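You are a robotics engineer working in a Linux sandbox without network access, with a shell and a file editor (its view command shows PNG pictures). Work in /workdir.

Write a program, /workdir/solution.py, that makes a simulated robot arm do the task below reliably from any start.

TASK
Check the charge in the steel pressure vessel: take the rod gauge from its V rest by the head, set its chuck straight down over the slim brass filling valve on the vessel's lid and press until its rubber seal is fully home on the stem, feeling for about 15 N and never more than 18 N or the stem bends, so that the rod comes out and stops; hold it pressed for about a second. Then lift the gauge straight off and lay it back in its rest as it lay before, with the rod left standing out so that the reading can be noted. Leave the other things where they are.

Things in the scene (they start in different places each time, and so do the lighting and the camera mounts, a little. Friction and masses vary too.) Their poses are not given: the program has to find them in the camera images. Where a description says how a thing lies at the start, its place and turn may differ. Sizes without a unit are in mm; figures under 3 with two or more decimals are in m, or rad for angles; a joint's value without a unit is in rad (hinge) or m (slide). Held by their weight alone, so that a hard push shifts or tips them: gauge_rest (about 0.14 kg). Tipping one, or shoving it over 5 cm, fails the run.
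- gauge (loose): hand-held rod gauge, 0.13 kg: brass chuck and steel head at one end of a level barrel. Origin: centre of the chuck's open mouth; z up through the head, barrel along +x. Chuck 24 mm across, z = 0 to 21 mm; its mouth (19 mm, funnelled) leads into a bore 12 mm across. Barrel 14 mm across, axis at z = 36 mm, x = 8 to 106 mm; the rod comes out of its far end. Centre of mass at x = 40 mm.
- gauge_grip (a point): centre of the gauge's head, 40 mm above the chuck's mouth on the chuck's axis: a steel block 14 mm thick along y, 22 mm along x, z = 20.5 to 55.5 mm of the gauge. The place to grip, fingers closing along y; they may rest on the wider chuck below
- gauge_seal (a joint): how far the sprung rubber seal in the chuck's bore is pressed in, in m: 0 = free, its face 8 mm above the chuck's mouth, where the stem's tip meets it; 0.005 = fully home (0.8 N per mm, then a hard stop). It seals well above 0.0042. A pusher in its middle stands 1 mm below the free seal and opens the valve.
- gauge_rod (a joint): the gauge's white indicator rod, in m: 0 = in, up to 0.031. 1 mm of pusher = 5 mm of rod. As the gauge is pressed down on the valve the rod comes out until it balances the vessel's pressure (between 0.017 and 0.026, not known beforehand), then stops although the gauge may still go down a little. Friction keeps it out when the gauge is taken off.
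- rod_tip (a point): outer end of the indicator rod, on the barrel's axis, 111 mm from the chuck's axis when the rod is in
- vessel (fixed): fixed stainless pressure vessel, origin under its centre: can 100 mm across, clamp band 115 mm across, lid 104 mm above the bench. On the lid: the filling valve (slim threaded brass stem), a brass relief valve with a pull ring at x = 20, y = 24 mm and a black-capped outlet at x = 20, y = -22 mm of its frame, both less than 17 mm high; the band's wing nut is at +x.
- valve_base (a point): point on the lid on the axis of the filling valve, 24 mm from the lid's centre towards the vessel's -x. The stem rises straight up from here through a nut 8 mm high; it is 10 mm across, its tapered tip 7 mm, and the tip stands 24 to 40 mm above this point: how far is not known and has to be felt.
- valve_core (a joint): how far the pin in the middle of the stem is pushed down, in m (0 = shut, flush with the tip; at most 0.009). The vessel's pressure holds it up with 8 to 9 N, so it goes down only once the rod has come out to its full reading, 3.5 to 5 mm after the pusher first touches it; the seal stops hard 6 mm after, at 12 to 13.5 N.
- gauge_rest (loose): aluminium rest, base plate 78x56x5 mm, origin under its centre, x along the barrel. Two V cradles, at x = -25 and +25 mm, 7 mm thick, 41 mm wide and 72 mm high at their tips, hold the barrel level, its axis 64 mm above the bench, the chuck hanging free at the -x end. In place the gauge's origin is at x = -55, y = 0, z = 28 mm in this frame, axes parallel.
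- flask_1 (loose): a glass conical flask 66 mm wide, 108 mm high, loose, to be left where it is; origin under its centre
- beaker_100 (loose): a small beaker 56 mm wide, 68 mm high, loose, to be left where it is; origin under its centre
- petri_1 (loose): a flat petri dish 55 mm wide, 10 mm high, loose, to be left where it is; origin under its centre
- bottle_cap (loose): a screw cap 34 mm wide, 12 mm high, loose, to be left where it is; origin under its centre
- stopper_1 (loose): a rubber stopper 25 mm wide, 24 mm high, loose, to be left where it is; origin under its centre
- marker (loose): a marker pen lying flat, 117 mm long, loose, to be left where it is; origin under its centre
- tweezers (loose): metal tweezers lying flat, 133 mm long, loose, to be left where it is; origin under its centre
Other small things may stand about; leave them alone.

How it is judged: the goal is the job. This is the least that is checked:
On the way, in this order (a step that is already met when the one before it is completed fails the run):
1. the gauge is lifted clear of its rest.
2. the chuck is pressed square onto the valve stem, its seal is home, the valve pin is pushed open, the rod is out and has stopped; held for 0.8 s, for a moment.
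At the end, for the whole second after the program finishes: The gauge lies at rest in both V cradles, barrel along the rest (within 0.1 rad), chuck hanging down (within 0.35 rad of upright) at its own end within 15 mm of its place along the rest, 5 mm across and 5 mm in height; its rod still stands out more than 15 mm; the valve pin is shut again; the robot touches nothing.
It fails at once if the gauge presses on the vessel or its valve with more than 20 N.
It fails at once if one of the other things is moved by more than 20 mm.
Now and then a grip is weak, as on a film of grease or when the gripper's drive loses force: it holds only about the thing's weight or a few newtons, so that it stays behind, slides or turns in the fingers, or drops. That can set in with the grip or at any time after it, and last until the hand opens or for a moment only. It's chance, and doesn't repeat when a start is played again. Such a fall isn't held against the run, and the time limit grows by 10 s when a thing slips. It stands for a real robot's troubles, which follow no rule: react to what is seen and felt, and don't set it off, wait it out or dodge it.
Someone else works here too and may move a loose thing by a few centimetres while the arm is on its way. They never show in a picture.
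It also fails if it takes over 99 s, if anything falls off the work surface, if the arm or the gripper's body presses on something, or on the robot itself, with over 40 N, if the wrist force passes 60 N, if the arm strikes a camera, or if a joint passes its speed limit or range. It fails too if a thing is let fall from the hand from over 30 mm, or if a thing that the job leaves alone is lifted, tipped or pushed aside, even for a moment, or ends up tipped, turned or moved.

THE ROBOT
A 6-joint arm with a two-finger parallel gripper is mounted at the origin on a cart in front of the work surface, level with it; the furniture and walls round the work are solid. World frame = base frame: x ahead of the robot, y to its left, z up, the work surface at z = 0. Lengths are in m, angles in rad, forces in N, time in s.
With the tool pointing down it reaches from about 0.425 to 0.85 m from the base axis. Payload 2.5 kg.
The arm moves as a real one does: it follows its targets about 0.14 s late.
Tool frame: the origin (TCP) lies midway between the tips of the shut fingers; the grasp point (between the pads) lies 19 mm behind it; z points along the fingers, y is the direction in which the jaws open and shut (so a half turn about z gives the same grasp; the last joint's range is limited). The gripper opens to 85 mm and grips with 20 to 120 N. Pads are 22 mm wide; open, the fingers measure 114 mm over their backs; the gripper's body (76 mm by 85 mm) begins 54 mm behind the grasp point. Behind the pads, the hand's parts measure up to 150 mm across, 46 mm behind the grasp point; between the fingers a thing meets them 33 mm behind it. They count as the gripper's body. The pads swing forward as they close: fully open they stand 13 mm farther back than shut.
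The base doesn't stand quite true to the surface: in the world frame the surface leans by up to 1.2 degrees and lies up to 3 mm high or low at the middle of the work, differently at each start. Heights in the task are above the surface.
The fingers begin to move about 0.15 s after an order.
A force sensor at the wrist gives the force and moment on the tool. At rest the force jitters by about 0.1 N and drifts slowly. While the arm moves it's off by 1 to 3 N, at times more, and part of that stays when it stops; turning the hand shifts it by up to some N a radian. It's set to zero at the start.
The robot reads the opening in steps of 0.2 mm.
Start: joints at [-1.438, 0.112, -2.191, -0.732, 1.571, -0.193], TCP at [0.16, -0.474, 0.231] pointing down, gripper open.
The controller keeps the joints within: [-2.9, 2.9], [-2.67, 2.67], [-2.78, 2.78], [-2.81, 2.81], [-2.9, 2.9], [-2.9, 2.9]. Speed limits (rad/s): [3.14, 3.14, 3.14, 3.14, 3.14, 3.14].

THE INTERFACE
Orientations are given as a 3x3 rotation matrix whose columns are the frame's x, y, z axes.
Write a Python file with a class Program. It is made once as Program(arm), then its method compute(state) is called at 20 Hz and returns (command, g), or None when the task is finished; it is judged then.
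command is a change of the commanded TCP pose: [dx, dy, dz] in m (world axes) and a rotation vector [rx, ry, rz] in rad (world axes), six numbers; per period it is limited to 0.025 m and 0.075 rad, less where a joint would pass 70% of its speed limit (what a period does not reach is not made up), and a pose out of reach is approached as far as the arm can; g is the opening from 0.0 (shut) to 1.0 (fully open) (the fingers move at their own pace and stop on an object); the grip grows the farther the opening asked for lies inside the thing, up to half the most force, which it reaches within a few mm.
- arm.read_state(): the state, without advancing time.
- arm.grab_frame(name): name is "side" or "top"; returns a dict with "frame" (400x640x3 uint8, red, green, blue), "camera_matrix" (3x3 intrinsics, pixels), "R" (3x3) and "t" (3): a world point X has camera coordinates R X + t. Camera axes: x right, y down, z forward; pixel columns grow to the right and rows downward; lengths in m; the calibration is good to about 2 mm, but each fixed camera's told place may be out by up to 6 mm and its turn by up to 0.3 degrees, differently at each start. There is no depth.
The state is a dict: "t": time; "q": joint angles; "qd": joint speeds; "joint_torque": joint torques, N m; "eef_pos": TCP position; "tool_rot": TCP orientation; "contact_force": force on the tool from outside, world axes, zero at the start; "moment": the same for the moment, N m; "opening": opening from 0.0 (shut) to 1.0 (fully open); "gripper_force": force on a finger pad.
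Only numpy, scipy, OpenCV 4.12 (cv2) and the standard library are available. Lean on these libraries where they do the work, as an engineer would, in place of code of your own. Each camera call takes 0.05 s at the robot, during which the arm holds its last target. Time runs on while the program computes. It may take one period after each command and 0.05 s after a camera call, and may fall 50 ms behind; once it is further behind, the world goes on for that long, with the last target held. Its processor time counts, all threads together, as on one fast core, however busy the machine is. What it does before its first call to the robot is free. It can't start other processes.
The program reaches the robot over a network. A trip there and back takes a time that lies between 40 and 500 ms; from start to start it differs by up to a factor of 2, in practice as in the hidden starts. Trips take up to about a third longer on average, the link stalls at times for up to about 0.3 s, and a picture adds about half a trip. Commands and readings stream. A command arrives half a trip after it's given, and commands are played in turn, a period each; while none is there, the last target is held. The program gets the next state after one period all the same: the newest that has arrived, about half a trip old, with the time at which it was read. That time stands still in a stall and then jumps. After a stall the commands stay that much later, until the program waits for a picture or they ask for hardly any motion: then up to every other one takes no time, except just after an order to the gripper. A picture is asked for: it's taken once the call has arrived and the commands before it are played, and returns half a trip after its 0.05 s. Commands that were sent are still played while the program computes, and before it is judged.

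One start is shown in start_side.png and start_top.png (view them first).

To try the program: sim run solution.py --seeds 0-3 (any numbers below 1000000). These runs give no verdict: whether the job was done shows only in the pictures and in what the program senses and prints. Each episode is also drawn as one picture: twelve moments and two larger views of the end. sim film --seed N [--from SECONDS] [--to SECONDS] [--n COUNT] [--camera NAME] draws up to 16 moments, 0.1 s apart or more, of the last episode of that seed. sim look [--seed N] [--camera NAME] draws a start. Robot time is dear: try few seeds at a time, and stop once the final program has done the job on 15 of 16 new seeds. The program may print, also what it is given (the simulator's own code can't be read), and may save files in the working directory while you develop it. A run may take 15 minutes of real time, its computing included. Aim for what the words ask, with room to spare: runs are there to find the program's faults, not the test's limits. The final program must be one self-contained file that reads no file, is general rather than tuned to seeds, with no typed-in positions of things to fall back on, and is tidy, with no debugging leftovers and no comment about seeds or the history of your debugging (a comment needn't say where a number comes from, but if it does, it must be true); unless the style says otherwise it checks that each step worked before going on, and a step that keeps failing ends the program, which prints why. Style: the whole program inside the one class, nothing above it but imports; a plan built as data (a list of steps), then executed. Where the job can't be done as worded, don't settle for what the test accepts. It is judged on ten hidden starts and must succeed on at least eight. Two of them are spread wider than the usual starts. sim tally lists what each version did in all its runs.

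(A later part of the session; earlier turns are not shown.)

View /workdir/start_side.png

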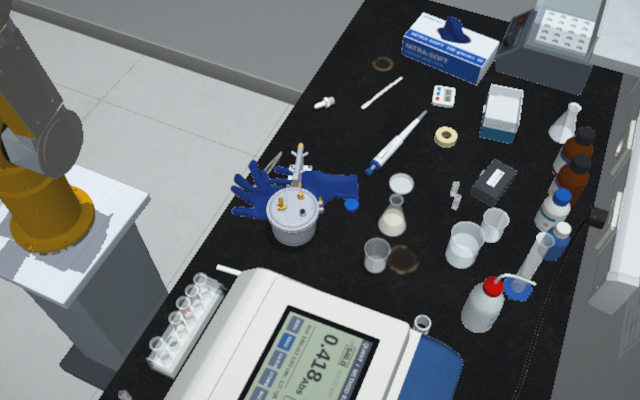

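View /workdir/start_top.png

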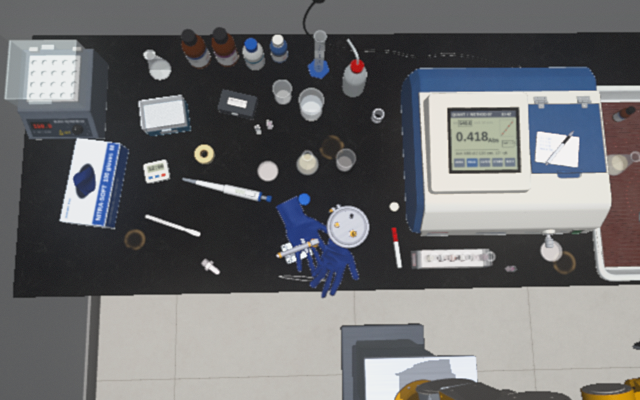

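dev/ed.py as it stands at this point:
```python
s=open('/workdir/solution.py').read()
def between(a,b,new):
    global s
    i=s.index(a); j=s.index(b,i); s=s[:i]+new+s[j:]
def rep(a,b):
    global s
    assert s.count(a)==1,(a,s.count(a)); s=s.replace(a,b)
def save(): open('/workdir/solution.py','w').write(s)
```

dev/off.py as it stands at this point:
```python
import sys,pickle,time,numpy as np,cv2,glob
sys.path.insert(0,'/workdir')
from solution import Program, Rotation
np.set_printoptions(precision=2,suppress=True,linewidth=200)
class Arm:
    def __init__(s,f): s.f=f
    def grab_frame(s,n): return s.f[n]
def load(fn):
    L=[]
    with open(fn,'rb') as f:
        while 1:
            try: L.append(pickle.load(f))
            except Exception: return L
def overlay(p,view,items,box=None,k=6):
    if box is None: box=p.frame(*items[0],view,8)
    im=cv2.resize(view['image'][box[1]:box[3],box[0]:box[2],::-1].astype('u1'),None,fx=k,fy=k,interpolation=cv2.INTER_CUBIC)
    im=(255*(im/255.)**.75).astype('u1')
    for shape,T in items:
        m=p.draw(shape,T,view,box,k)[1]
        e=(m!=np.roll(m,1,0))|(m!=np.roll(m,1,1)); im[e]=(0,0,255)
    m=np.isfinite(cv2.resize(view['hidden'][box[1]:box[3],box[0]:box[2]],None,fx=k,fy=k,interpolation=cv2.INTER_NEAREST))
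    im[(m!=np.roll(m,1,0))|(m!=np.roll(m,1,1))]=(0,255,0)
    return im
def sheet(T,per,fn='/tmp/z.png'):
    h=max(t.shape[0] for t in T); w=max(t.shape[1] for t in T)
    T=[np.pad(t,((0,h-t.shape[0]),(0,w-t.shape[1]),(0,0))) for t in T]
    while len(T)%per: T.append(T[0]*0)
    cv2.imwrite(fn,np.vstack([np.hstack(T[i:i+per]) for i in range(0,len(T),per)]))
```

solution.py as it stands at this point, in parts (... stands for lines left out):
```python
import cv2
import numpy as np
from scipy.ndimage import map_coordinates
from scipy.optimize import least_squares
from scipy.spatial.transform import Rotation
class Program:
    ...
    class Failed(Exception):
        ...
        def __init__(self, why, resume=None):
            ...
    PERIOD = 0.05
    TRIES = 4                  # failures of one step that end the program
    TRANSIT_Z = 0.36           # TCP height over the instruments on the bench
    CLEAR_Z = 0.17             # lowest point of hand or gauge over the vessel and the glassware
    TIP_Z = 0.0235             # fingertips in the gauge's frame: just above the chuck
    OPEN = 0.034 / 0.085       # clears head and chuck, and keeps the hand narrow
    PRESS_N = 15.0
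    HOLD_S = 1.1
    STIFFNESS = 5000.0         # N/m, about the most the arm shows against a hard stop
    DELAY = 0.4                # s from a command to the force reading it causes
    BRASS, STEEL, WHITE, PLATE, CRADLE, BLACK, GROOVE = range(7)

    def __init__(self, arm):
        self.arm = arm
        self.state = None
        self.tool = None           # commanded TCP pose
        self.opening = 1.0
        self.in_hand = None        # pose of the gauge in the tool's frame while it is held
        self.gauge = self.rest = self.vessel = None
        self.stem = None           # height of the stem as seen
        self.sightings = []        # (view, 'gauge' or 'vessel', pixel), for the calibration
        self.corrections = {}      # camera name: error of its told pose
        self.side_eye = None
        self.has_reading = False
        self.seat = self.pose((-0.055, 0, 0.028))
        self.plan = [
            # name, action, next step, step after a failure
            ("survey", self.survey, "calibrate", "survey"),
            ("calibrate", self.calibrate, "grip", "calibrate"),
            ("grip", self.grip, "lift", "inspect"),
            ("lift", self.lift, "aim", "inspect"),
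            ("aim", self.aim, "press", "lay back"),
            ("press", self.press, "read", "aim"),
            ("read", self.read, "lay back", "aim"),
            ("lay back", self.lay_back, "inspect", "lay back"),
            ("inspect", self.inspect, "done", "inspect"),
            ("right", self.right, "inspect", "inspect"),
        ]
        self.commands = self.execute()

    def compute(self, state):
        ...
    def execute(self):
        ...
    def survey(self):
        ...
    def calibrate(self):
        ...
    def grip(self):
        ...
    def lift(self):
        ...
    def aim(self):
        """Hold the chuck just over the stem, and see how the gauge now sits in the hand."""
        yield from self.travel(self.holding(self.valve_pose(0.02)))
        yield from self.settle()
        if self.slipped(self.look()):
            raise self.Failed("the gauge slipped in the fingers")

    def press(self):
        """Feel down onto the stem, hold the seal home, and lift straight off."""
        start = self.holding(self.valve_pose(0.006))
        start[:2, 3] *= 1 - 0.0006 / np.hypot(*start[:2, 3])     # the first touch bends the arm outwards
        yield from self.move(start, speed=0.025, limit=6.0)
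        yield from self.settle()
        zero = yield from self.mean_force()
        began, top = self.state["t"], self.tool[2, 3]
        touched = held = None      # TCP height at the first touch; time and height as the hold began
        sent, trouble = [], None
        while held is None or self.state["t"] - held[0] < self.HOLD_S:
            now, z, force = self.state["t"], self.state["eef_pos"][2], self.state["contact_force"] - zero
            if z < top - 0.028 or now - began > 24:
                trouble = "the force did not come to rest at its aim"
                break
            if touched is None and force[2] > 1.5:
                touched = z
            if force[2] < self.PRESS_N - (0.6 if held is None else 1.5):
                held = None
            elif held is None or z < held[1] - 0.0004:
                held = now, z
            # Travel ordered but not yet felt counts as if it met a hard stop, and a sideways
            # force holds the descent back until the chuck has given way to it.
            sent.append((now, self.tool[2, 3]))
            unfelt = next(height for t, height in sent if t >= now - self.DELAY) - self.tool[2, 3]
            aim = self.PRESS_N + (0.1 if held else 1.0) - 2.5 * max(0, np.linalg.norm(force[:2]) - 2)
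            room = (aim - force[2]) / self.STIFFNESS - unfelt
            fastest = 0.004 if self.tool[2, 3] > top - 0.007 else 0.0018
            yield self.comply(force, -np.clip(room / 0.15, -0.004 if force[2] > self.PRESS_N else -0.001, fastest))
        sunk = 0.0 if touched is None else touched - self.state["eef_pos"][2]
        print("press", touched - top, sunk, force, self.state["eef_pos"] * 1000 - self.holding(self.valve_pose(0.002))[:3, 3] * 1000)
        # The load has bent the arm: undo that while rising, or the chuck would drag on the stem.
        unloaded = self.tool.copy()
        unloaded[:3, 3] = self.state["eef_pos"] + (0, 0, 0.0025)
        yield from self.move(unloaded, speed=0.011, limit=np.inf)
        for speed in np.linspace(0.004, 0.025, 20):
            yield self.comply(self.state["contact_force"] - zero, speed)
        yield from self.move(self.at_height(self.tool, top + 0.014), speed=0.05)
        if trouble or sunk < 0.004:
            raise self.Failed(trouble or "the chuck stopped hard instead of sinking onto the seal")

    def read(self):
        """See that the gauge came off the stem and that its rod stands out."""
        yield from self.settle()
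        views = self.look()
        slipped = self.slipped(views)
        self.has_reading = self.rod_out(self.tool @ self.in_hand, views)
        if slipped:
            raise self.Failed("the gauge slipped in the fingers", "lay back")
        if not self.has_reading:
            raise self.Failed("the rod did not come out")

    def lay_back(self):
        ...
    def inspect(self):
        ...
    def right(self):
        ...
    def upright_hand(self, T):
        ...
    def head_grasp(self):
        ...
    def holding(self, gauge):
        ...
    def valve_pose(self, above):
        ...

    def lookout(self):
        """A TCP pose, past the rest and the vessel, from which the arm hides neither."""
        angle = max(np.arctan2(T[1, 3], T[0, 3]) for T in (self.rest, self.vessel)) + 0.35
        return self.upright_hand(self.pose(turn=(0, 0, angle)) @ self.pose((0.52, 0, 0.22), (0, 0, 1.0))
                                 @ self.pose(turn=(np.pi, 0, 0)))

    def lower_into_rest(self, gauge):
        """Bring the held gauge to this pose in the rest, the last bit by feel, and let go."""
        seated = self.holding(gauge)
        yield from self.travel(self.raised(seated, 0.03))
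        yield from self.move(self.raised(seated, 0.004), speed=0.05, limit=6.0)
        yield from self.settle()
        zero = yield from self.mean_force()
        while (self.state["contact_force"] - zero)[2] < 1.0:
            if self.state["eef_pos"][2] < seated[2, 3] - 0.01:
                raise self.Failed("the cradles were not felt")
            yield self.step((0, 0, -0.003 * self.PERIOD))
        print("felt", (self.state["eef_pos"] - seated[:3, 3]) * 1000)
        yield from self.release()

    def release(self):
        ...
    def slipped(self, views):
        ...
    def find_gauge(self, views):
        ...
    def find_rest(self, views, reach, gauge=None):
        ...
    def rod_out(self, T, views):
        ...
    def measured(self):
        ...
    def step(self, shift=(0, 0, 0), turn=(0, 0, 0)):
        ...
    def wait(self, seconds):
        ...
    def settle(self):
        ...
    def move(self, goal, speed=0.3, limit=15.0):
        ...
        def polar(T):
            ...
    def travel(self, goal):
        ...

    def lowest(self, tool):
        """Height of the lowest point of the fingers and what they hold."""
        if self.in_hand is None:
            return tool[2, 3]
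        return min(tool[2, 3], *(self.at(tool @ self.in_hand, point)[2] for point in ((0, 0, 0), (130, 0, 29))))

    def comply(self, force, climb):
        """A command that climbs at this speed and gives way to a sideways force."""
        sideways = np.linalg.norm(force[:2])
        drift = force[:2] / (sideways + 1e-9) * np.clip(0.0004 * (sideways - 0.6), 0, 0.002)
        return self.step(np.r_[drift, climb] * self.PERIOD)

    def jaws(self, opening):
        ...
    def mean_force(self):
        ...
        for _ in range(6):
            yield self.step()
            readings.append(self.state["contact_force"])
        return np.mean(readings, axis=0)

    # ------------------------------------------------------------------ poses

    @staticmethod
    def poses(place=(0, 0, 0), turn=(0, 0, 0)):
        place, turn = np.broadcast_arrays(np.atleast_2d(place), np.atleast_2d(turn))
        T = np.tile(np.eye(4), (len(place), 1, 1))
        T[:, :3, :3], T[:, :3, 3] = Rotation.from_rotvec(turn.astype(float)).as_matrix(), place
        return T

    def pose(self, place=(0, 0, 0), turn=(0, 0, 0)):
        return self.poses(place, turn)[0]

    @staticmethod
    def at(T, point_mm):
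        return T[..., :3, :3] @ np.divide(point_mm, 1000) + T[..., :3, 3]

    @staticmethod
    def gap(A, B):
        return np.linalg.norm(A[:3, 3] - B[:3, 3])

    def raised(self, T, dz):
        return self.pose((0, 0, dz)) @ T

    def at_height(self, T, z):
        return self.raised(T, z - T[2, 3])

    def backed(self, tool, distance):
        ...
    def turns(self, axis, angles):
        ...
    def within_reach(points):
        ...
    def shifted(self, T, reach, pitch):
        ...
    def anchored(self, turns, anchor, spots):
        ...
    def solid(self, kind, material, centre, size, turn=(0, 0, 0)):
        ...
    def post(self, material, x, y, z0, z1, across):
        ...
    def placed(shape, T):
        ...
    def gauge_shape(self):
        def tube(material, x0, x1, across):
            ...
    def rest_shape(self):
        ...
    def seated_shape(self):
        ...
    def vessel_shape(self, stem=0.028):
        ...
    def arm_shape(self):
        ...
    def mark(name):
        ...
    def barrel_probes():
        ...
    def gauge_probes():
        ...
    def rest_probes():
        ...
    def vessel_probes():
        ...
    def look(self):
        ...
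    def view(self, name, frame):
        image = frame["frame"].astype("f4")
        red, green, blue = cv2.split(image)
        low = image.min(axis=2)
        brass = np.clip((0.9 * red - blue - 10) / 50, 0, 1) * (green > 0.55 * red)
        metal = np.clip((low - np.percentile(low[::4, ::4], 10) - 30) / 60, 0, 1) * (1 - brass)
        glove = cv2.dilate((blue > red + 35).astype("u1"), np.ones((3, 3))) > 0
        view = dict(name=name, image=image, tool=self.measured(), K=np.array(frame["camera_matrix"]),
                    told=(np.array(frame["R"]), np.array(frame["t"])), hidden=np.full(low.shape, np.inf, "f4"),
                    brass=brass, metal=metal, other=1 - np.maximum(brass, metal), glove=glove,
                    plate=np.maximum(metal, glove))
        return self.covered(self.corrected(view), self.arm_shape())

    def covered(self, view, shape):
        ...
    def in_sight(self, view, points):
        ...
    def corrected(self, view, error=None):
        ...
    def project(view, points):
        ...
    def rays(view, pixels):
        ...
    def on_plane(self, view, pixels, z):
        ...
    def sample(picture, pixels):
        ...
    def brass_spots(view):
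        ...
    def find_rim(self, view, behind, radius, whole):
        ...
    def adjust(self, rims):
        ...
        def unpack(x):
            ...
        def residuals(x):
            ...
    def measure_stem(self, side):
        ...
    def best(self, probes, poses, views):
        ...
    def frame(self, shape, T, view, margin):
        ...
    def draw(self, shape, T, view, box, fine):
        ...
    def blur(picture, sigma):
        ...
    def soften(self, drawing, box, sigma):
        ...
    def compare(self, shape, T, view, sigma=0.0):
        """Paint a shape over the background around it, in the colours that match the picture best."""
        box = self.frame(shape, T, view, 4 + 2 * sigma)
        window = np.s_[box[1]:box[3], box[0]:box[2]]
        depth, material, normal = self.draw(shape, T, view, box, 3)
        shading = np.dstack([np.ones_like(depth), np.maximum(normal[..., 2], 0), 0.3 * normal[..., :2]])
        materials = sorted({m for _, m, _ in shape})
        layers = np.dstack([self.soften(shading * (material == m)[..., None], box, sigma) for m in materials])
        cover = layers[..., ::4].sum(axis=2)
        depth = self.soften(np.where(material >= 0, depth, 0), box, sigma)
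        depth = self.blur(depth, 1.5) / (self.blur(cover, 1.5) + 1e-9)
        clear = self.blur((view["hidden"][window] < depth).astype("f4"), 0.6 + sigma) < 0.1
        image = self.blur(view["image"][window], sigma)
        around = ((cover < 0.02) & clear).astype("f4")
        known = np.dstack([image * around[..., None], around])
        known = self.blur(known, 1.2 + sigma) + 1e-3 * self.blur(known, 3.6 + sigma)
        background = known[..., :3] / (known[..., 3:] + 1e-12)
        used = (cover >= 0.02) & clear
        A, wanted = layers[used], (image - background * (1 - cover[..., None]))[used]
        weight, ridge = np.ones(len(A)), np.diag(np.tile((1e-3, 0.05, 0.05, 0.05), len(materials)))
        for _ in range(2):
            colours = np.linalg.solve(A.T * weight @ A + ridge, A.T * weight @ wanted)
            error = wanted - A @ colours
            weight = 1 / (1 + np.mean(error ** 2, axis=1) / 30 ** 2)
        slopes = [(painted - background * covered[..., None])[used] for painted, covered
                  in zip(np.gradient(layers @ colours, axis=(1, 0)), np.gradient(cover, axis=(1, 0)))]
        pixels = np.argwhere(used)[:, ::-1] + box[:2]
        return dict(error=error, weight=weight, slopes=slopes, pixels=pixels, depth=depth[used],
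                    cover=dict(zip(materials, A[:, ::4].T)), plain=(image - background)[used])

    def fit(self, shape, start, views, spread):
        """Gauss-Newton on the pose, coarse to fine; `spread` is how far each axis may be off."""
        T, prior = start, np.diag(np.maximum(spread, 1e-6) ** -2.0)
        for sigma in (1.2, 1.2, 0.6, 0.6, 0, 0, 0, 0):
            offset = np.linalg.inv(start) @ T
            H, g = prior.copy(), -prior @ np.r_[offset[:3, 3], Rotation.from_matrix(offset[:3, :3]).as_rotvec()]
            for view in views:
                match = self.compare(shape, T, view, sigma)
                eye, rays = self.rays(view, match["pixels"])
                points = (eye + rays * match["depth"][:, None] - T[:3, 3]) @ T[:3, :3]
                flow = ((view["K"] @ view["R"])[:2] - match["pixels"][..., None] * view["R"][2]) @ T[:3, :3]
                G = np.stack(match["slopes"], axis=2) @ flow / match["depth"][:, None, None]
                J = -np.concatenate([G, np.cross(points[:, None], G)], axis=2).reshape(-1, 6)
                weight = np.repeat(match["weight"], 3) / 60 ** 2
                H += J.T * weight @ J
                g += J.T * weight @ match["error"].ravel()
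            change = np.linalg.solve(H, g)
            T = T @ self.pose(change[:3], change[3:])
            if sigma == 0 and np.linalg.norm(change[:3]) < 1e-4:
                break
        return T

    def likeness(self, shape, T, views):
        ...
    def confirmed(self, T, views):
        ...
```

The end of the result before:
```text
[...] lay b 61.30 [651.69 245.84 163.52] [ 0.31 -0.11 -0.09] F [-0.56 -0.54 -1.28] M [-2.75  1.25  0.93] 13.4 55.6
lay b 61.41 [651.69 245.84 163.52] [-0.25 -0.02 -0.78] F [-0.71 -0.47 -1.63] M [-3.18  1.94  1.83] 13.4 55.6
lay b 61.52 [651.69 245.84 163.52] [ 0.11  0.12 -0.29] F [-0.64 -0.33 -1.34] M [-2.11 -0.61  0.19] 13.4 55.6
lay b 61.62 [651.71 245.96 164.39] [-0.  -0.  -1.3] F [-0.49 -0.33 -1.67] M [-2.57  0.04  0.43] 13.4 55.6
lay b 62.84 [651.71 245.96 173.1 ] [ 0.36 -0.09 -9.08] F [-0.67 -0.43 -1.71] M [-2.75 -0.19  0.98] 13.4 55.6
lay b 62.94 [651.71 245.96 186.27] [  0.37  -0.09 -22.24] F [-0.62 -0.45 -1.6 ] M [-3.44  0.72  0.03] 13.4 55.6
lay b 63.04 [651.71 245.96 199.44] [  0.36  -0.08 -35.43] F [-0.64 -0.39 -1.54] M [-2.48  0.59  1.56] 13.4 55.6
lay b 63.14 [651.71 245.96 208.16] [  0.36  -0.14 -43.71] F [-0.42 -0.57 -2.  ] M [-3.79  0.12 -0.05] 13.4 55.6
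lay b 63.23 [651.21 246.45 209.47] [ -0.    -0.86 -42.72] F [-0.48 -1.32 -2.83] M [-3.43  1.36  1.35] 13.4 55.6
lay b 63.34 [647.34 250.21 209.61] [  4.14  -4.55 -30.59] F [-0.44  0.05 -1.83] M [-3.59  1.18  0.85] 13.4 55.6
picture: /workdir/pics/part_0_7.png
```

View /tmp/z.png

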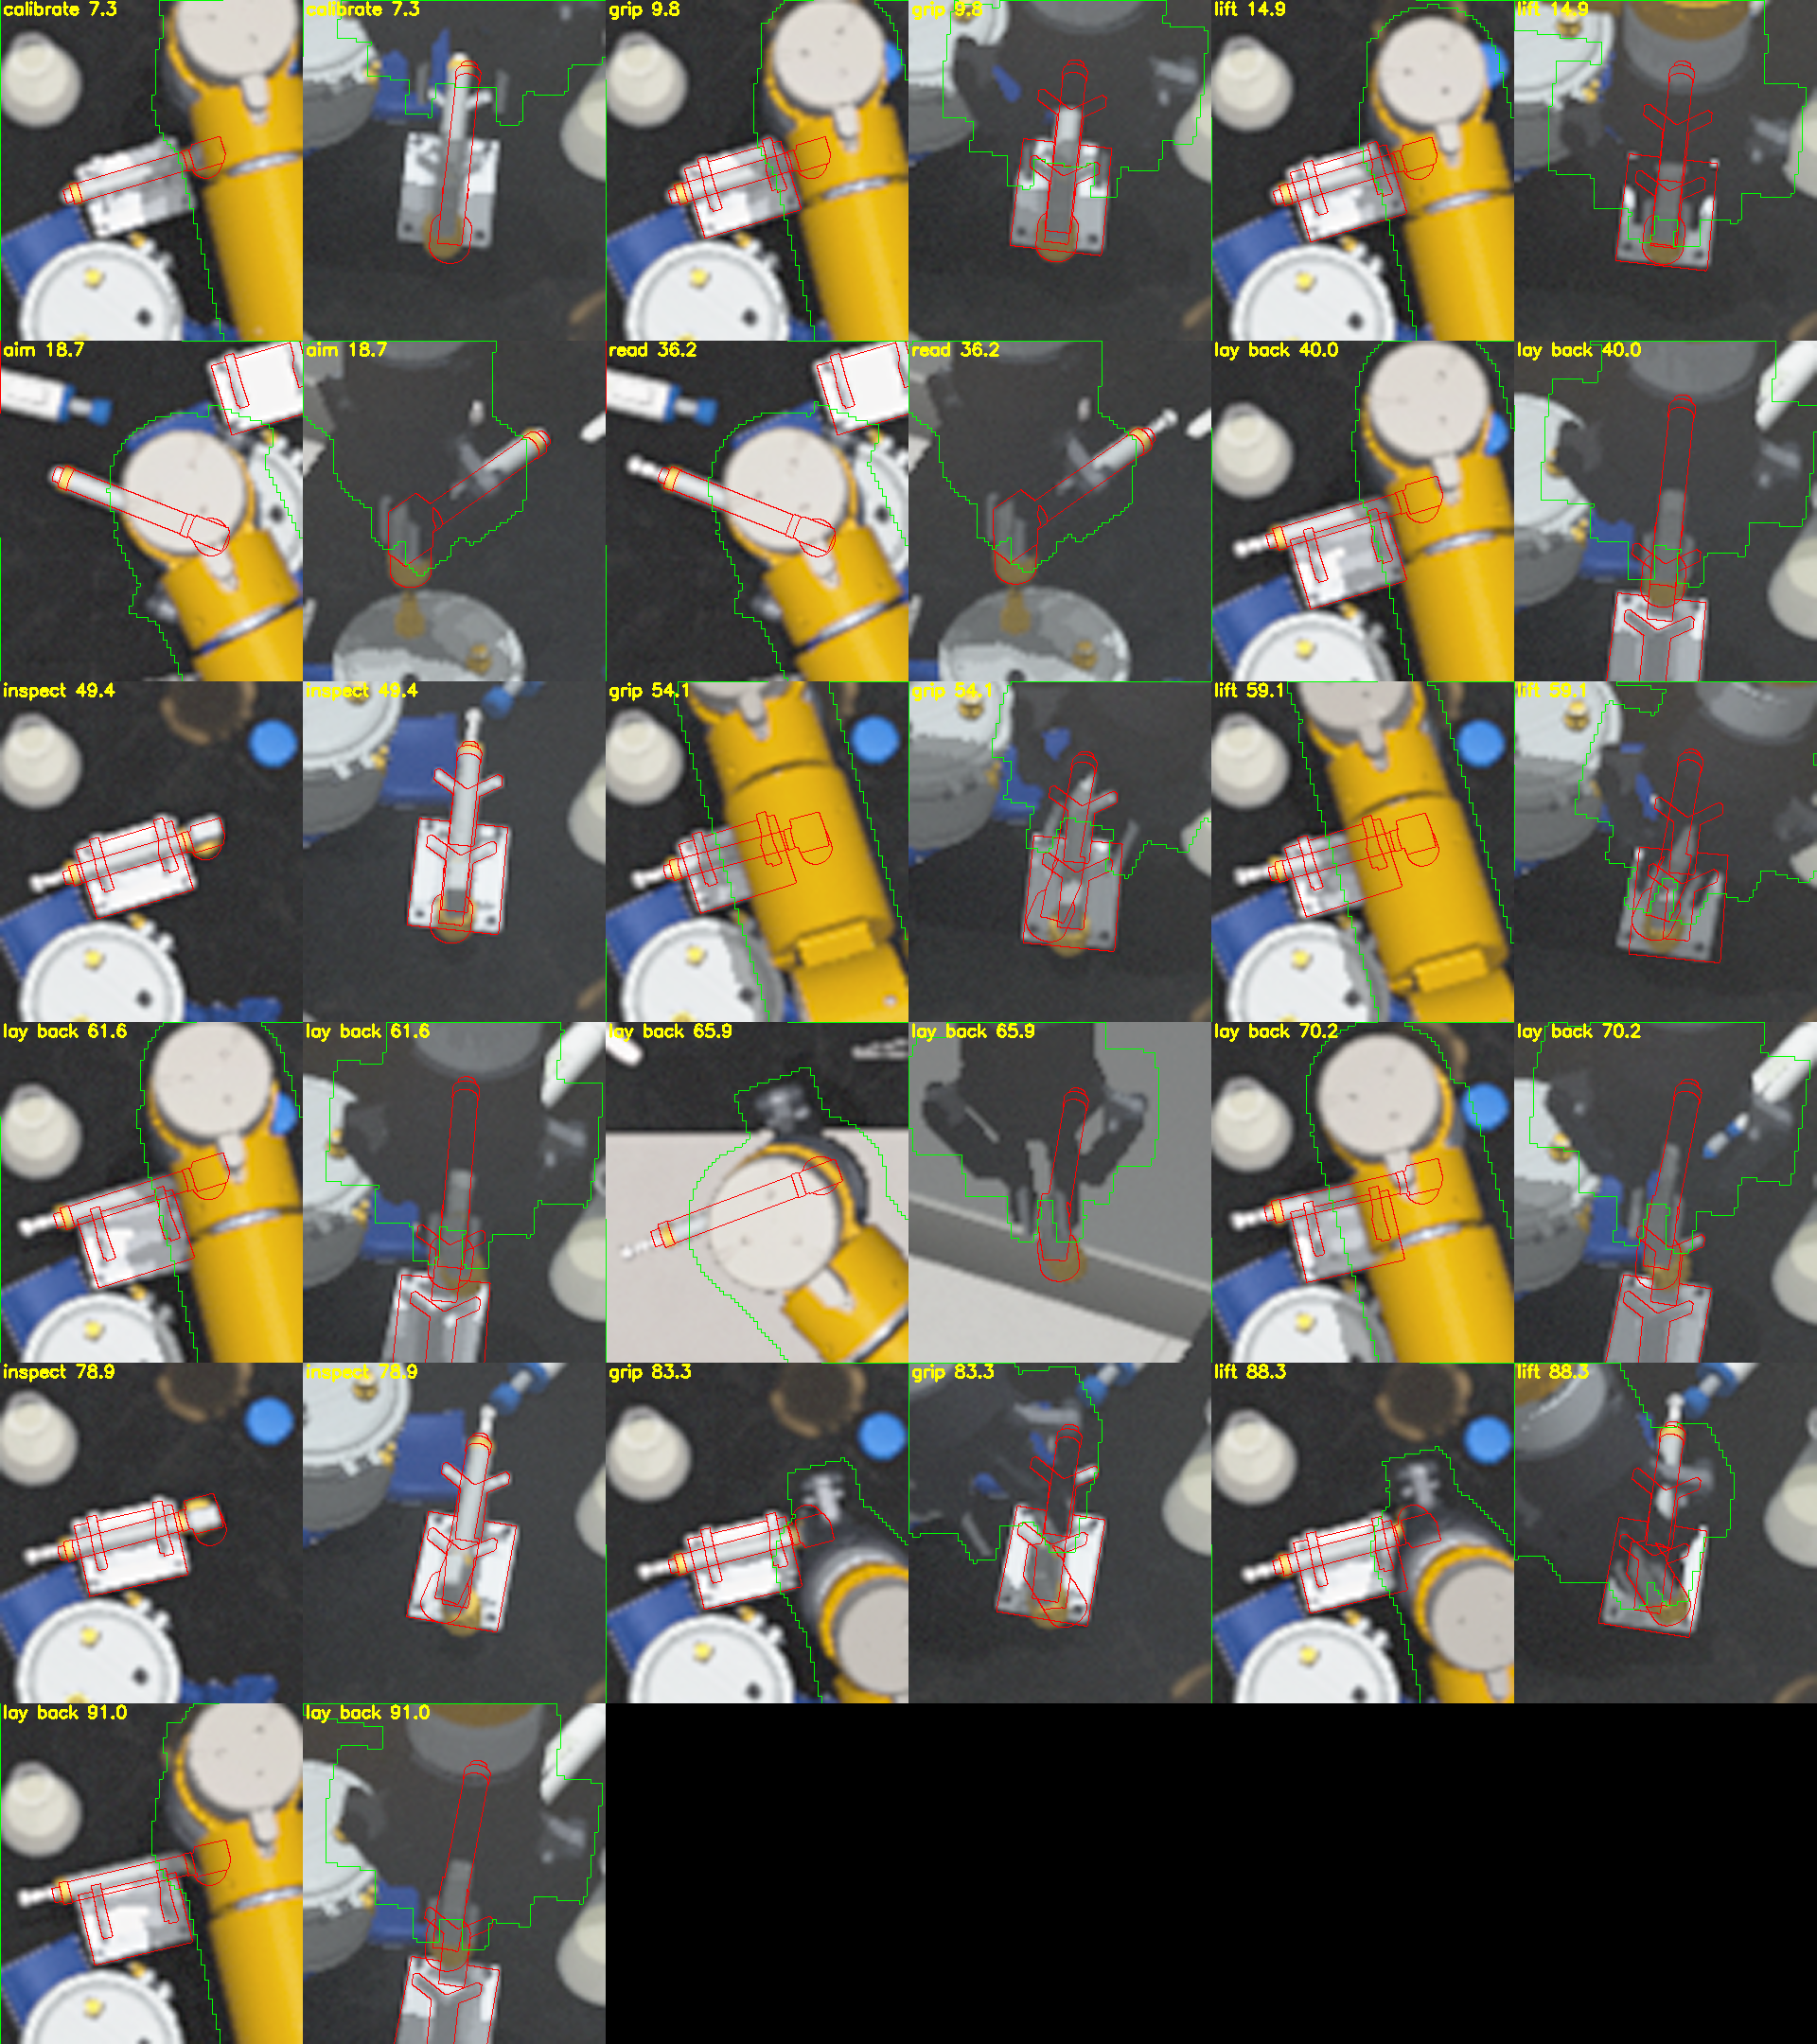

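```bash
cd /workdir/dev; cat > t8.py <<'E'
from off import *
for fn in sorted(glob.glob('runs/[bc]_*.pkl')):
    S=[x for x in load(fn) if x[0]=='st' and x[1]=='press']
    F=np.array([x[2]['contact_force'] for x in S]); F=F-np.median(F[40:55],0); P=np.array([x[2]['eef_pos'] for x in S])*1000
    e=np.r_[P[45,:2]/np.hypot(*P[45,:2]),0]; n=np.array([-e[1],e[0],0]); B=np.array([e,n,[0,0,1]])
    i1=np.argmax(F[:,2]>1.5); i5=np.argmax(F[:,2]>4.5); k=P[:,2].argmin(); z=P[k,2]
    i=np.argmax(F[:,2]>14.3); Ff=F[i:i+20,2].mean(); j=np.nonzero(F[:i,2]<min(Ff,15)-1)[0][-1]
    d=lambda i:(B@(P[i]-P[i1-12]))[:2]
    print(fn[5:12],'sunk %.2f %.2f last %.2f'%(P[i1,2]-z,P[i5,2]-z,P[j,2]-z),'xy@1.5',d(i1),'@4.5',d(i5),'@3mm',d(np.argmax(P[:,2]<P[i1,2]-3)),'end',d(k),'F',B@F[i-10:i].mean(0))
E
python3 t8.py
```

```text
b_26156 sunk 6.70 6.57 last 0.12 xy@1.5 [0.2  0.05] @4.5 [0.38 0.05] @3mm [-0.56  0.35] end [-0.27  0.41] F [-0.82  0.18 13.76]
b_37c91 sunk 6.79 6.63 last 6.49 xy@1.5 [ 0.17 -0.06] @4.5 [ 0.42 -0.06] @3mm [-0.86  0.03] end [-0.97  0.05] F [-6.04  0.85 13.25]
b_6998b sunk 6.71 6.59 last 0.09 xy@1.5 [ 0.35 -0.03] @4.5 [ 0.71 -0.09] @3mm [ 0.81 -0.11] end [ 0.71 -0.09] F [-1.49  0.23 13.2 ]
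b_f6bdf sunk 6.62 6.49 last 1.15 xy@1.5 [ 0.31 -0.03] @4.5 [ 0.6  -0.03] @3mm [ 0.05 -0.18] end [ 0.16 -0.21] F [-0.83  0.07 14.13]
c_1b5d1 sunk 6.71 6.54 last 0.09 xy@1.5 [ 0.24 -0.02] @4.5 [ 0.59 -0.07] @3mm [ 0.63 -0.07] end [ 0.53 -0.04] F [-1.51  0.45 13.14]
c_2a509 sunk 6.67 6.49 last 0.08 xy@1.5 [ 0.27 -0.  ] @4.5 [ 0.53 -0.05] @3mm [ 0.52 -0.03] end [ 0.34 -0.04] F [-1.24  0.31 13.65]
c_3ef88 sunk 6.78 6.56 last 0.10 xy@1.5 [ 0.17 -0.08] @4.5 [ 0.43 -0.12] @3mm [ 1.   -0.26] end [ 0.98 -0.29] F [-1.49  0.14 12.83]
c_9f41b sunk 6.80 6.64 last 0.12 xy@1.5 [ 0.27 -0.01] @4.5 [ 0.54 -0.08] @3mm [ 0.56 -0.04] end [0.49 0.03] F [-1.45  0.54 12.92]
c_a2355 sunk 5.43 5.27 last 0.62 xy@1.5 [ 0.27 -0.  ] @4.5 [ 0.59 -0.06] @3mm [0.91 0.11] end [0.81 0.18] F [-1.42  0.84 14.06]
c_fe84e sunk 6.43 6.23 last 1.40 xy@1.5 [0.14 0.09] @4.5 [ 0.41 -0.  ] @3mm [1.13 0.09] end [1.04 0.12] F [-1.23  0.38 14.07]
```

```bash
cd /workdir/dev; python3 - <<'E'
from ed import *
between('    def press(self)','    def read(self)','''    def press(self):
        """Feel down onto the stem, hold the seal home, and lift straight off."""
        start = self.holding(self.valve_pose(0.006))
        start[:3, 3] -= 0.0004 * self.outward(start)     # the first touch bends the arm outwards
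        yield from self.move(start, speed=0.025, limit=6.0)
        yield from self.settle()
        zero = yield from self.mean_force()
        touch, sunk, firm = yield from self.bear_down(zero, None)
        if sunk > 0.003 and not (firm and sunk > 0.0062):
            # Rubbing on the bore's wall can use up the force before the seal is home.
            yield from self.unload()
            yield from self.centre(touch - 0.003)
            _, sunk, firm = yield from self.bear_down(zero, touch)
        yield from self.unload()
        clear = start[2, 3] + 0.014
        while self.tool[2, 3] < (clear if touch is None else touch + 0.004):
            force = self.state["contact_force"] - zero
            yield self.comply(force, np.interp(np.linalg.norm(force[:2]), (1.5, 4), (0.009, 0.002)))
        yield from self.move(self.at_height(self.tool, clear), speed=0.05)
        # A rod that is already out lets the chuck sink farther before anything is felt.
        least, self.was_pressed = 0.003 if self.was_pressed else 0.006, self.was_pressed or sunk > 0.002
        if sunk < least or not (firm or sunk > 0.0064):
            raise self.Failed(f"the seal did not come home (the chuck sank {sunk * 1000:.1f} mm)")

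''')
rep('''    def lower_into_rest(''','''    def bear_down(self, zero, touch):
        """Press until the force is reached, and hold it. The descent never reverses unless it
        must, since the joints' friction makes the force jump when it does.

        Returns the TCP height at the first touch, how far the chuck sank from there, and whether
        it ended on a hard stop.
        """
        began, top = self.state["t"], self.tool[2, 3]
        sent, felt, held = [], [], None
        while held is None or self.state["t"] - held < self.HOLD_S:
            now, z, force = self.state["t"], self.state["eef_pos"][2], self.state["contact_force"] - zero
            if z < top - 0.028 or now - began > 22:
                return touch, 0.0, False
            if touch is None and force[2] > 1.5:
                touch = z
            sent.append((now, self.tool[2, 3]))
            felt.append((force[2], z))
            if force[2] < self.PRESS_N - (0.2 if held is None else 1.5):
                held = None
            elif held is None:
                held = now
            if force[2] > self.PRESS_N + 2:
                yield self.step((0, 0, 0.002 * self.PERIOD))
            elif held is not None:
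                yield self.step()
            else:
                # Travel ordered but not yet felt counts as if it met a hard stop, and a sideways
                # force holds the descent back until the chuck has given way to it.
                unfelt = next(height for t, height in sent if t >= now - self.DELAY) - self.tool[2, 3]
                aim = self.PRESS_N + 1 - 2.5 * max(0, np.linalg.norm(force[:2]) - 2.5)
                stiffness = np.interp(force[2], (10, 12), self.STIFFNESS)
                fastest = 0.004 if touch is None and self.tool[2, 3] > top - 0.007 else 0.002
                speed = np.clip(((aim - force[2]) / stiffness - unfelt) / 0.15, 0, fastest)
                yield self.comply(force, -speed, -0.3 * speed * (force[2] > 5.5))
        final, z = np.mean(felt[-10:], axis=0)
        last_newton = [height for push, height in felt if push < min(final, self.PRESS_N + 0.3) - 0.9][-1] - z
        print("press", touch - top, touch - z, last_newton, final, max(felt)[0], force)
        return touch, touch - z, last_newton < 0.0003

    def unload(self):
        """Undo the arm's bend while rising, or the chuck would drag on the stem."""
        goal = self.tool.copy()
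        goal[:3, 3] = self.state["eef_pos"] + (0, 0, 0.0025) + 0.0003 * self.outward(goal)
        yield from self.move(goal, speed=0.011, limit=np.inf)

    def centre(self, height):
        """With the stem lightly in the bore, circle once and move to where there was most room."""
        yield from self.move(self.at_height(self.tool, height), speed=0.006)
        middle, places = self.tool[:3, 3].copy(), []
        for angle in np.arange(0, 3 * np.pi, np.pi / 16):
            radius = 0.0013 * min(1, angle / 1.2)
            yield self.step(middle + radius * np.array([np.cos(angle), np.sin(angle), 0]) - self.tool[:3, 3])
            places.append(self.state["eef_pos"][:2])
        goal = self.tool.copy()
        goal[:2, 3] = np.mean(places[-32:], axis=0)
        print("centre", (goal[:3, 3] - middle) * 1000, np.ptp(places[-32:], axis=0) * 1000)
        yield from self.move(goal, speed=0.005)

    def lower_into_rest(''')
between('    def comply(','    def jaws(','''    def comply(self, force, climb, reach=0.0):
        """A command that climbs and reaches out at these speeds, and gives way to a sideways force."""
        sideways = np.linalg.norm(force[:2])
        drift = force[:2] / (sideways + 1e-9) * np.clip(0.00035 * (sideways - 0.4), 0, 0.002)
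        return self.step((np.r_[drift, climb] + reach * self.outward(self.tool)) * self.PERIOD)

''')
rep('''    def raised(self''','''    @staticmethod
    def outward(T):
        return np.r_[T[:2, 3] / np.hypot(*T[:2, 3]), 0]

    def raised(self''')
rep("    STIFFNESS = 5000.0         # N/m, about the most the arm shows against a hard stop","    STIFFNESS = (4500, 8000)   # N/m the arm shows against a hard stop: in all, and over the first bit")
rep("        self.has_reading = False\n","        self.was_pressed = self.has_reading = False\n")
rep("    HOLD_S = 1.1","    HOLD_S = 1.0")

# brass channel and pivot in the fit
rep('''view = dict(name=name, image=image,''','''view = dict(name=name, image=np.dstack([image, self.BRASS_LEVEL * brass]),''')
rep("    BRASS, STEEL","    BRASS_LEVEL = 200.0        # weight of the 'is brass' channel beside red, green and blue\n    BRASS, STEEL")
rep('''        known = np.dstack([image * around[..., None], around])
        known = self.blur(known, 1.2 + sigma) + 1e-3 * self.blur(known, 3.6 + sigma)
        background = known[..., :3] / (known[..., 3:] + 1e-12)
''','''        known = np.dstack([image * around[..., None], around])
        known = self.blur(known, 1.2 + sigma) + 1e-3 * self.blur(known, 3.6 + sigma)
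        background = known[..., :4] / (known[..., 4:] + 1e-12)
''')
rep('''            error = wanted - A @ colours
            weight = 1 / (1 + np.mean(error ** 2, axis=1) / 30 ** 2)
''','''            colours[:, 3] = 0
            colours[::4, 3] = self.BRASS_LEVEL * np.equal(materials, self.BRASS)
            error = wanted - A @ colours
            weight = 1 / (1 + np.mean(error[:, :3] ** 2, axis=1) / 30 ** 2)
''')
rep('''                weight = np.repeat(match["weight"], 3) / 60 ** 2
''','''                weight = np.c_[np.tile(match["weight"], (3, 1)).T, np.full(len(G), 0.5)].ravel() / 60 ** 2
''')
rep('''        T, prior = start, np.diag(np.maximum(spread, 1e-6) ** -2.0)
''','''        pivot = self.pose((0, 0, 0.036))       # on the axis of the gauge's barrel
        shape, start = self.placed(shape, np.linalg.inv(pivot)), start @ pivot
        T, prior = start, np.diag(np.maximum(spread, 1e-6) ** -2.0)
''')
rep('''                break
        return T

''','''                break
        return T @ np.linalg.inv(pivot)

''')
save()
E
sed -i "s/box\[0\]:box\[2\],::-1\]/box[0]:box[2],2::-1]/" off.py
cat > t9.py <<'E'
# replay of the vision on logged runs
from off import *
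import io,contextlib,multiprocessing as mp
if len(sys.argv)>2: Program.BRASS_LEVEL=float(sys.argv[2])
def one(fn):
  out=io.StringIO()
  with contextlib.redirect_stdout(io.StringIO()):
    P=[x for x in load(fn) if x[0]=='pic']; p=Program(Arm(None)); row={}
    for a,b in zip(P[::2],P[1::2]):
        _,cur,name,frame,st,d=a; p.arm.f={'top':a[3],'side':b[3]}; p.state=st; p.tool=p.measured()
        if cur in row: continue
        if cur=='survey': list(p.survey()); row[cur]=[]; continue
        vs=p.look()
        if cur=='calibrate':
            p.adjust([(vs[0], *p.find_rim(vs[0], 0.2785, 0.0318, whole=True)),(vs[1], *p.find_rim(vs[1], 0.1736, 0.0315, whole=False))]); p.measure_stem(p.corrected(p.sightings[0][0])); row[cur]=[]
        elif cur in('lift','aim','lay back'):
            if cur=='lift': H=np.linalg.inv(p.measured()@np.eye(4))@p.raised(p.gauge,st['eef_pos'][2]-(d['gauge']@np.linalg.inv(d['in_hand']))[2,3])
            G=p.measured()@H; s=p.fit(p.gauge_shape(),G,vs,(.003,.002,.002,0,.04,0)); c=np.linalg.inv(G)@s; row[cur]=np.r_[c[:3,3]*1000,c[2,0]*100]
        elif cur=='inspect':
            G=p.gauge.copy()
            try: p.find_gauge(vs); c=np.linalg.inv(G)@p.gauge; row[cur]=np.r_[p.at(c,(55,0,36))*1000-(55,0,36),Rotation.from_matrix(c[:3,:3]).as_rotvec()*100]
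            except p.Failed: row[cur]=np.full(6,99.)
  return fn[5:12],np.concatenate([row[k] for k in ('lift','aim','lay back','inspect')])
if __name__=='__main__':
  R=mp.Pool(4).map(one,sorted(glob.glob(sys.argv[1]))); np.set_printoptions(precision=1,formatter={'float':'{:5.1f}'.format})
  for n,r in R: print(n,r)
  A=np.array([r for n,r in R]); print('mean   ',A.mean(0)); print('sd     ',A.std(0))
E
export OMP_NUM_THREADS=1; for b in 1 100 200; do python3 t9.py 'runs/[bc]_*.pkl' $b; done
```

```text
b_26156 [ -1.2   1.6   0.1  -0.8  -1.7   0.8   0.0  -0.7  -1.7   0.4   0.4  -0.3   2.0   0.4  -0.5   6.3  -1.7  -0.9]
b_37c91 [  1.7   0.1  -0.7   1.5   0.8   0.1   0.3   1.2   1.1  -0.1  -0.3   0.3  -0.6   0.2  -0.7   3.3  -3.1   0.7]
b_6998b [ -0.1  -0.5   1.5   0.9  -0.2  -0.3   0.3  -0.6  -0.1  -0.5   0.8   0.7   0.4  -0.4   2.6   2.9  -1.0   0.8]
b_f6bdf [ -2.0  -0.3  -1.1  -3.0  -2.6  -0.6   0.8  -4.1  -2.5   0.3  -1.5  -2.7   1.1  -0.5   1.8   1.5  -3.4   2.1]
c_1b5d1 [  0.6   0.2  -0.4   1.2   0.4   0.8   0.1   1.7  -0.3  -0.0   1.0   0.4   0.6   1.6  11.0  21.6  12.3  -6.4]
c_2a509 [ -1.2  -0.7  -1.2  -4.8  -0.4  -0.6  -0.6  -5.1  -1.7  -0.5  -1.3  -4.4   1.0  -2.0   0.2   2.0  -0.3  -0.1]
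c_3ef88 [  0.6   0.8   0.6   1.2  -0.5   0.1  -0.9   0.1   0.6  -0.7  -0.8   1.3  -0.5   1.9   0.2   0.2   0.3  -0.6]
c_9f41b [ -0.7  -0.3  -0.0  -0.7  -1.0   0.6   0.9   0.3  -0.9  -0.3   0.9  -0.7   1.0   1.1   1.7  -0.2   0.5  -3.2]
c_a2355 [  0.3  -0.2   0.7   0.5  -0.5  -0.1   0.9  -0.4   0.0  -0.1   0.0   0.4   0.3  -0.6   2.2   1.5  -1.5  -0.3]
c_fe84e [ -0.4   0.0  -0.6   0.2  -0.1  -0.7   0.1   1.9  -0.4   0.1  -0.4   0.2   1.1  -0.6   1.1   1.9  -0.6   0.8]
mean    [ -0.2   0.1  -0.1  -0.4  -0.6   0.0   0.2  -0.6  -0.6  -0.1  -0.1  -0.5   0.6   0.1   2.0   4.1   0.2  -0.7]
sd      [  1.0   0.6   0.8   1.9   0.9   0.5   0.6   2.2   1.1   0.4   0.9   1.7   0.7   1.1   3.2   6.1   4.2   2.3]
b_26156 [ -1.4   1.5   1.1  -2.0  -1.7   0.8   0.2  -1.0  -1.6   0.4   0.5  -0.7   1.9   0.0  -0.3   3.5  -1.2  -0.5]
b_37c91 [  1.2   0.0  -0.7   1.2   0.6  -0.1  -0.1   1.4   0.6  -0.2   0.1  -0.1  -0.9   0.1  -0.7   3.9  -3.1   0.5]
b_6998b [ -0.3  -0.6   2.3   0.2  -0.3  -0.4   0.3  -0.7  -0.3  -0.6   1.6  -0.2   0.4  -0.4   2.6   3.2  -0.7   0.8]
b_f6bdf [ -2.1  -0.2  -0.5  -3.1  -2.8  -0.6   1.2  -4.6  -3.1   0.4  -0.9  -3.9   1.0  -0.5   1.8   2.5  -3.1   2.1]
c_1b5d1 [  1.0   0.3   0.2   2.4   0.2   0.8   0.4   1.3   0.2   0.2   1.2   1.6   1.0   0.1  10.2   3.0  14.1  -2.9]
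c_2a509 [ -1.2  -0.8  -1.1  -5.1  -0.5  -0.7  -0.6  -5.4  -1.8  -0.6  -1.4  -5.3   1.0  -2.1   0.2   3.0  -0.3  -0.1]
c_3ef88 [  1.1   0.9   1.1   1.9  -1.0   0.2   0.2  -0.9   0.7  -0.6  -0.4   1.7  -0.4   2.0   0.4   0.1   0.5  -0.6]
c_9f41b [  0.6   0.1   1.6   1.5  -0.8   0.6   2.0  -0.3  -0.0  -0.1   1.8   0.7   1.3   1.1   2.4   0.6   0.8  -3.2]
c_a2355 [  0.1  -0.3   1.4  -0.3  -0.6  -0.3   1.2  -0.6  -0.2  -0.1   1.0  -0.5   0.3  -0.6   2.2   1.7  -1.3  -0.5]
c_fe84e [ -0.4  -0.1  -0.4  -0.1  -0.4  -0.7   0.9   1.0  -0.3   0.0  -0.6  -0.1   1.2  -0.7   1.1   2.5  -0.4   0.8]
mean    [ -0.1   0.1   0.5  -0.3  -0.7  -0.0   0.6  -1.0  -0.6  -0.1   0.3  -0.7   0.7  -0.1   2.0   2.4   0.5  -0.4]
sd      [  1.1   0.6   1.1   2.3   0.9   0.6   0.7   2.2   1.1   0.4   1.1   2.1   0.8   1.0   2.9   1.2   4.7   1.6]
b_26156 [ -2.1   1.5   4.1  -5.1  -1.6   0.6   0.5  -1.5  -1.5   0.4   0.8  -1.4   2.2  -0.2   0.4   3.3  -1.3  -0.7]
b_37c91 [  0.5  -0.1  -0.8   1.0   0.1  -0.3  -0.6   1.3   0.0  -0.3   0.1  -0.4  -1.4  -0.3  -0.6   4.8  -2.7   0.6]
b_6998b [ -0.5  -0.6   2.8  -0.7  -0.4  -0.4   0.3  -1.0  -0.5  -0.6   2.0  -0.7   0.5  -0.4   2.4   3.6  -0.1   0.8]
b_f6bdf [ -2.3  -0.3  -0.5  -3.9  -3.0  -0.7   1.6  -5.5  -3.2   0.3  -1.0  -4.7   0.9  -0.6   1.7   2.9  -2.8   2.1]
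c_1b5d1 [  1.3   0.3   0.5   3.7  -0.0   0.9   0.5   1.1   1.1   0.4   1.0   3.7   1.5  -1.2   4.6  -4.4   6.4   0.0]
c_2a509 [ -1.3  -0.9  -0.9  -5.5  -0.6  -0.8  -0.6  -6.0  -1.9  -0.6  -1.7  -5.4   0.7  -2.1   0.4   2.7   0.2  -0.2]
c_3ef88 [  1.6   0.9   1.0   2.9  -1.4   0.3   1.4  -2.2   0.9  -0.3   0.3   2.4  -0.2   2.1   0.6  -0.4   1.6  -0.5]
c_9f41b [  1.1   0.3   1.7   3.2  -1.1   0.6   2.6  -1.3   0.3   0.1   2.0   1.8   1.3   1.1   2.1   1.5   1.4  -3.1]
c_a2355 [ -0.3  -0.4   2.4  -1.6  -0.8  -0.6   1.8  -1.1  -0.7  -0.0   2.0  -1.6   0.4  -0.6   2.2   2.1  -0.6  -0.5]
c_fe84e [ -0.3  -0.1  -0.3  -0.2  -0.8  -0.7   2.1  -0.5  -0.1  -0.0  -0.8  -0.2   1.5  -0.8   1.2   2.7  -0.0   0.8]
mean    [ -0.2   0.0   1.0  -0.6  -1.0  -0.1   1.0  -1.7  -0.6  -0.1   0.5  -0.7   0.7  -0.3   1.5   1.9   0.2  -0.1]
sd      [  1.3   0.7   1.6   3.2   0.9   0.6   1.0   2.3   1.2   0.4   1.3   2.7   1.0   1.1   1.4   2.5   2.5   1.3]
```

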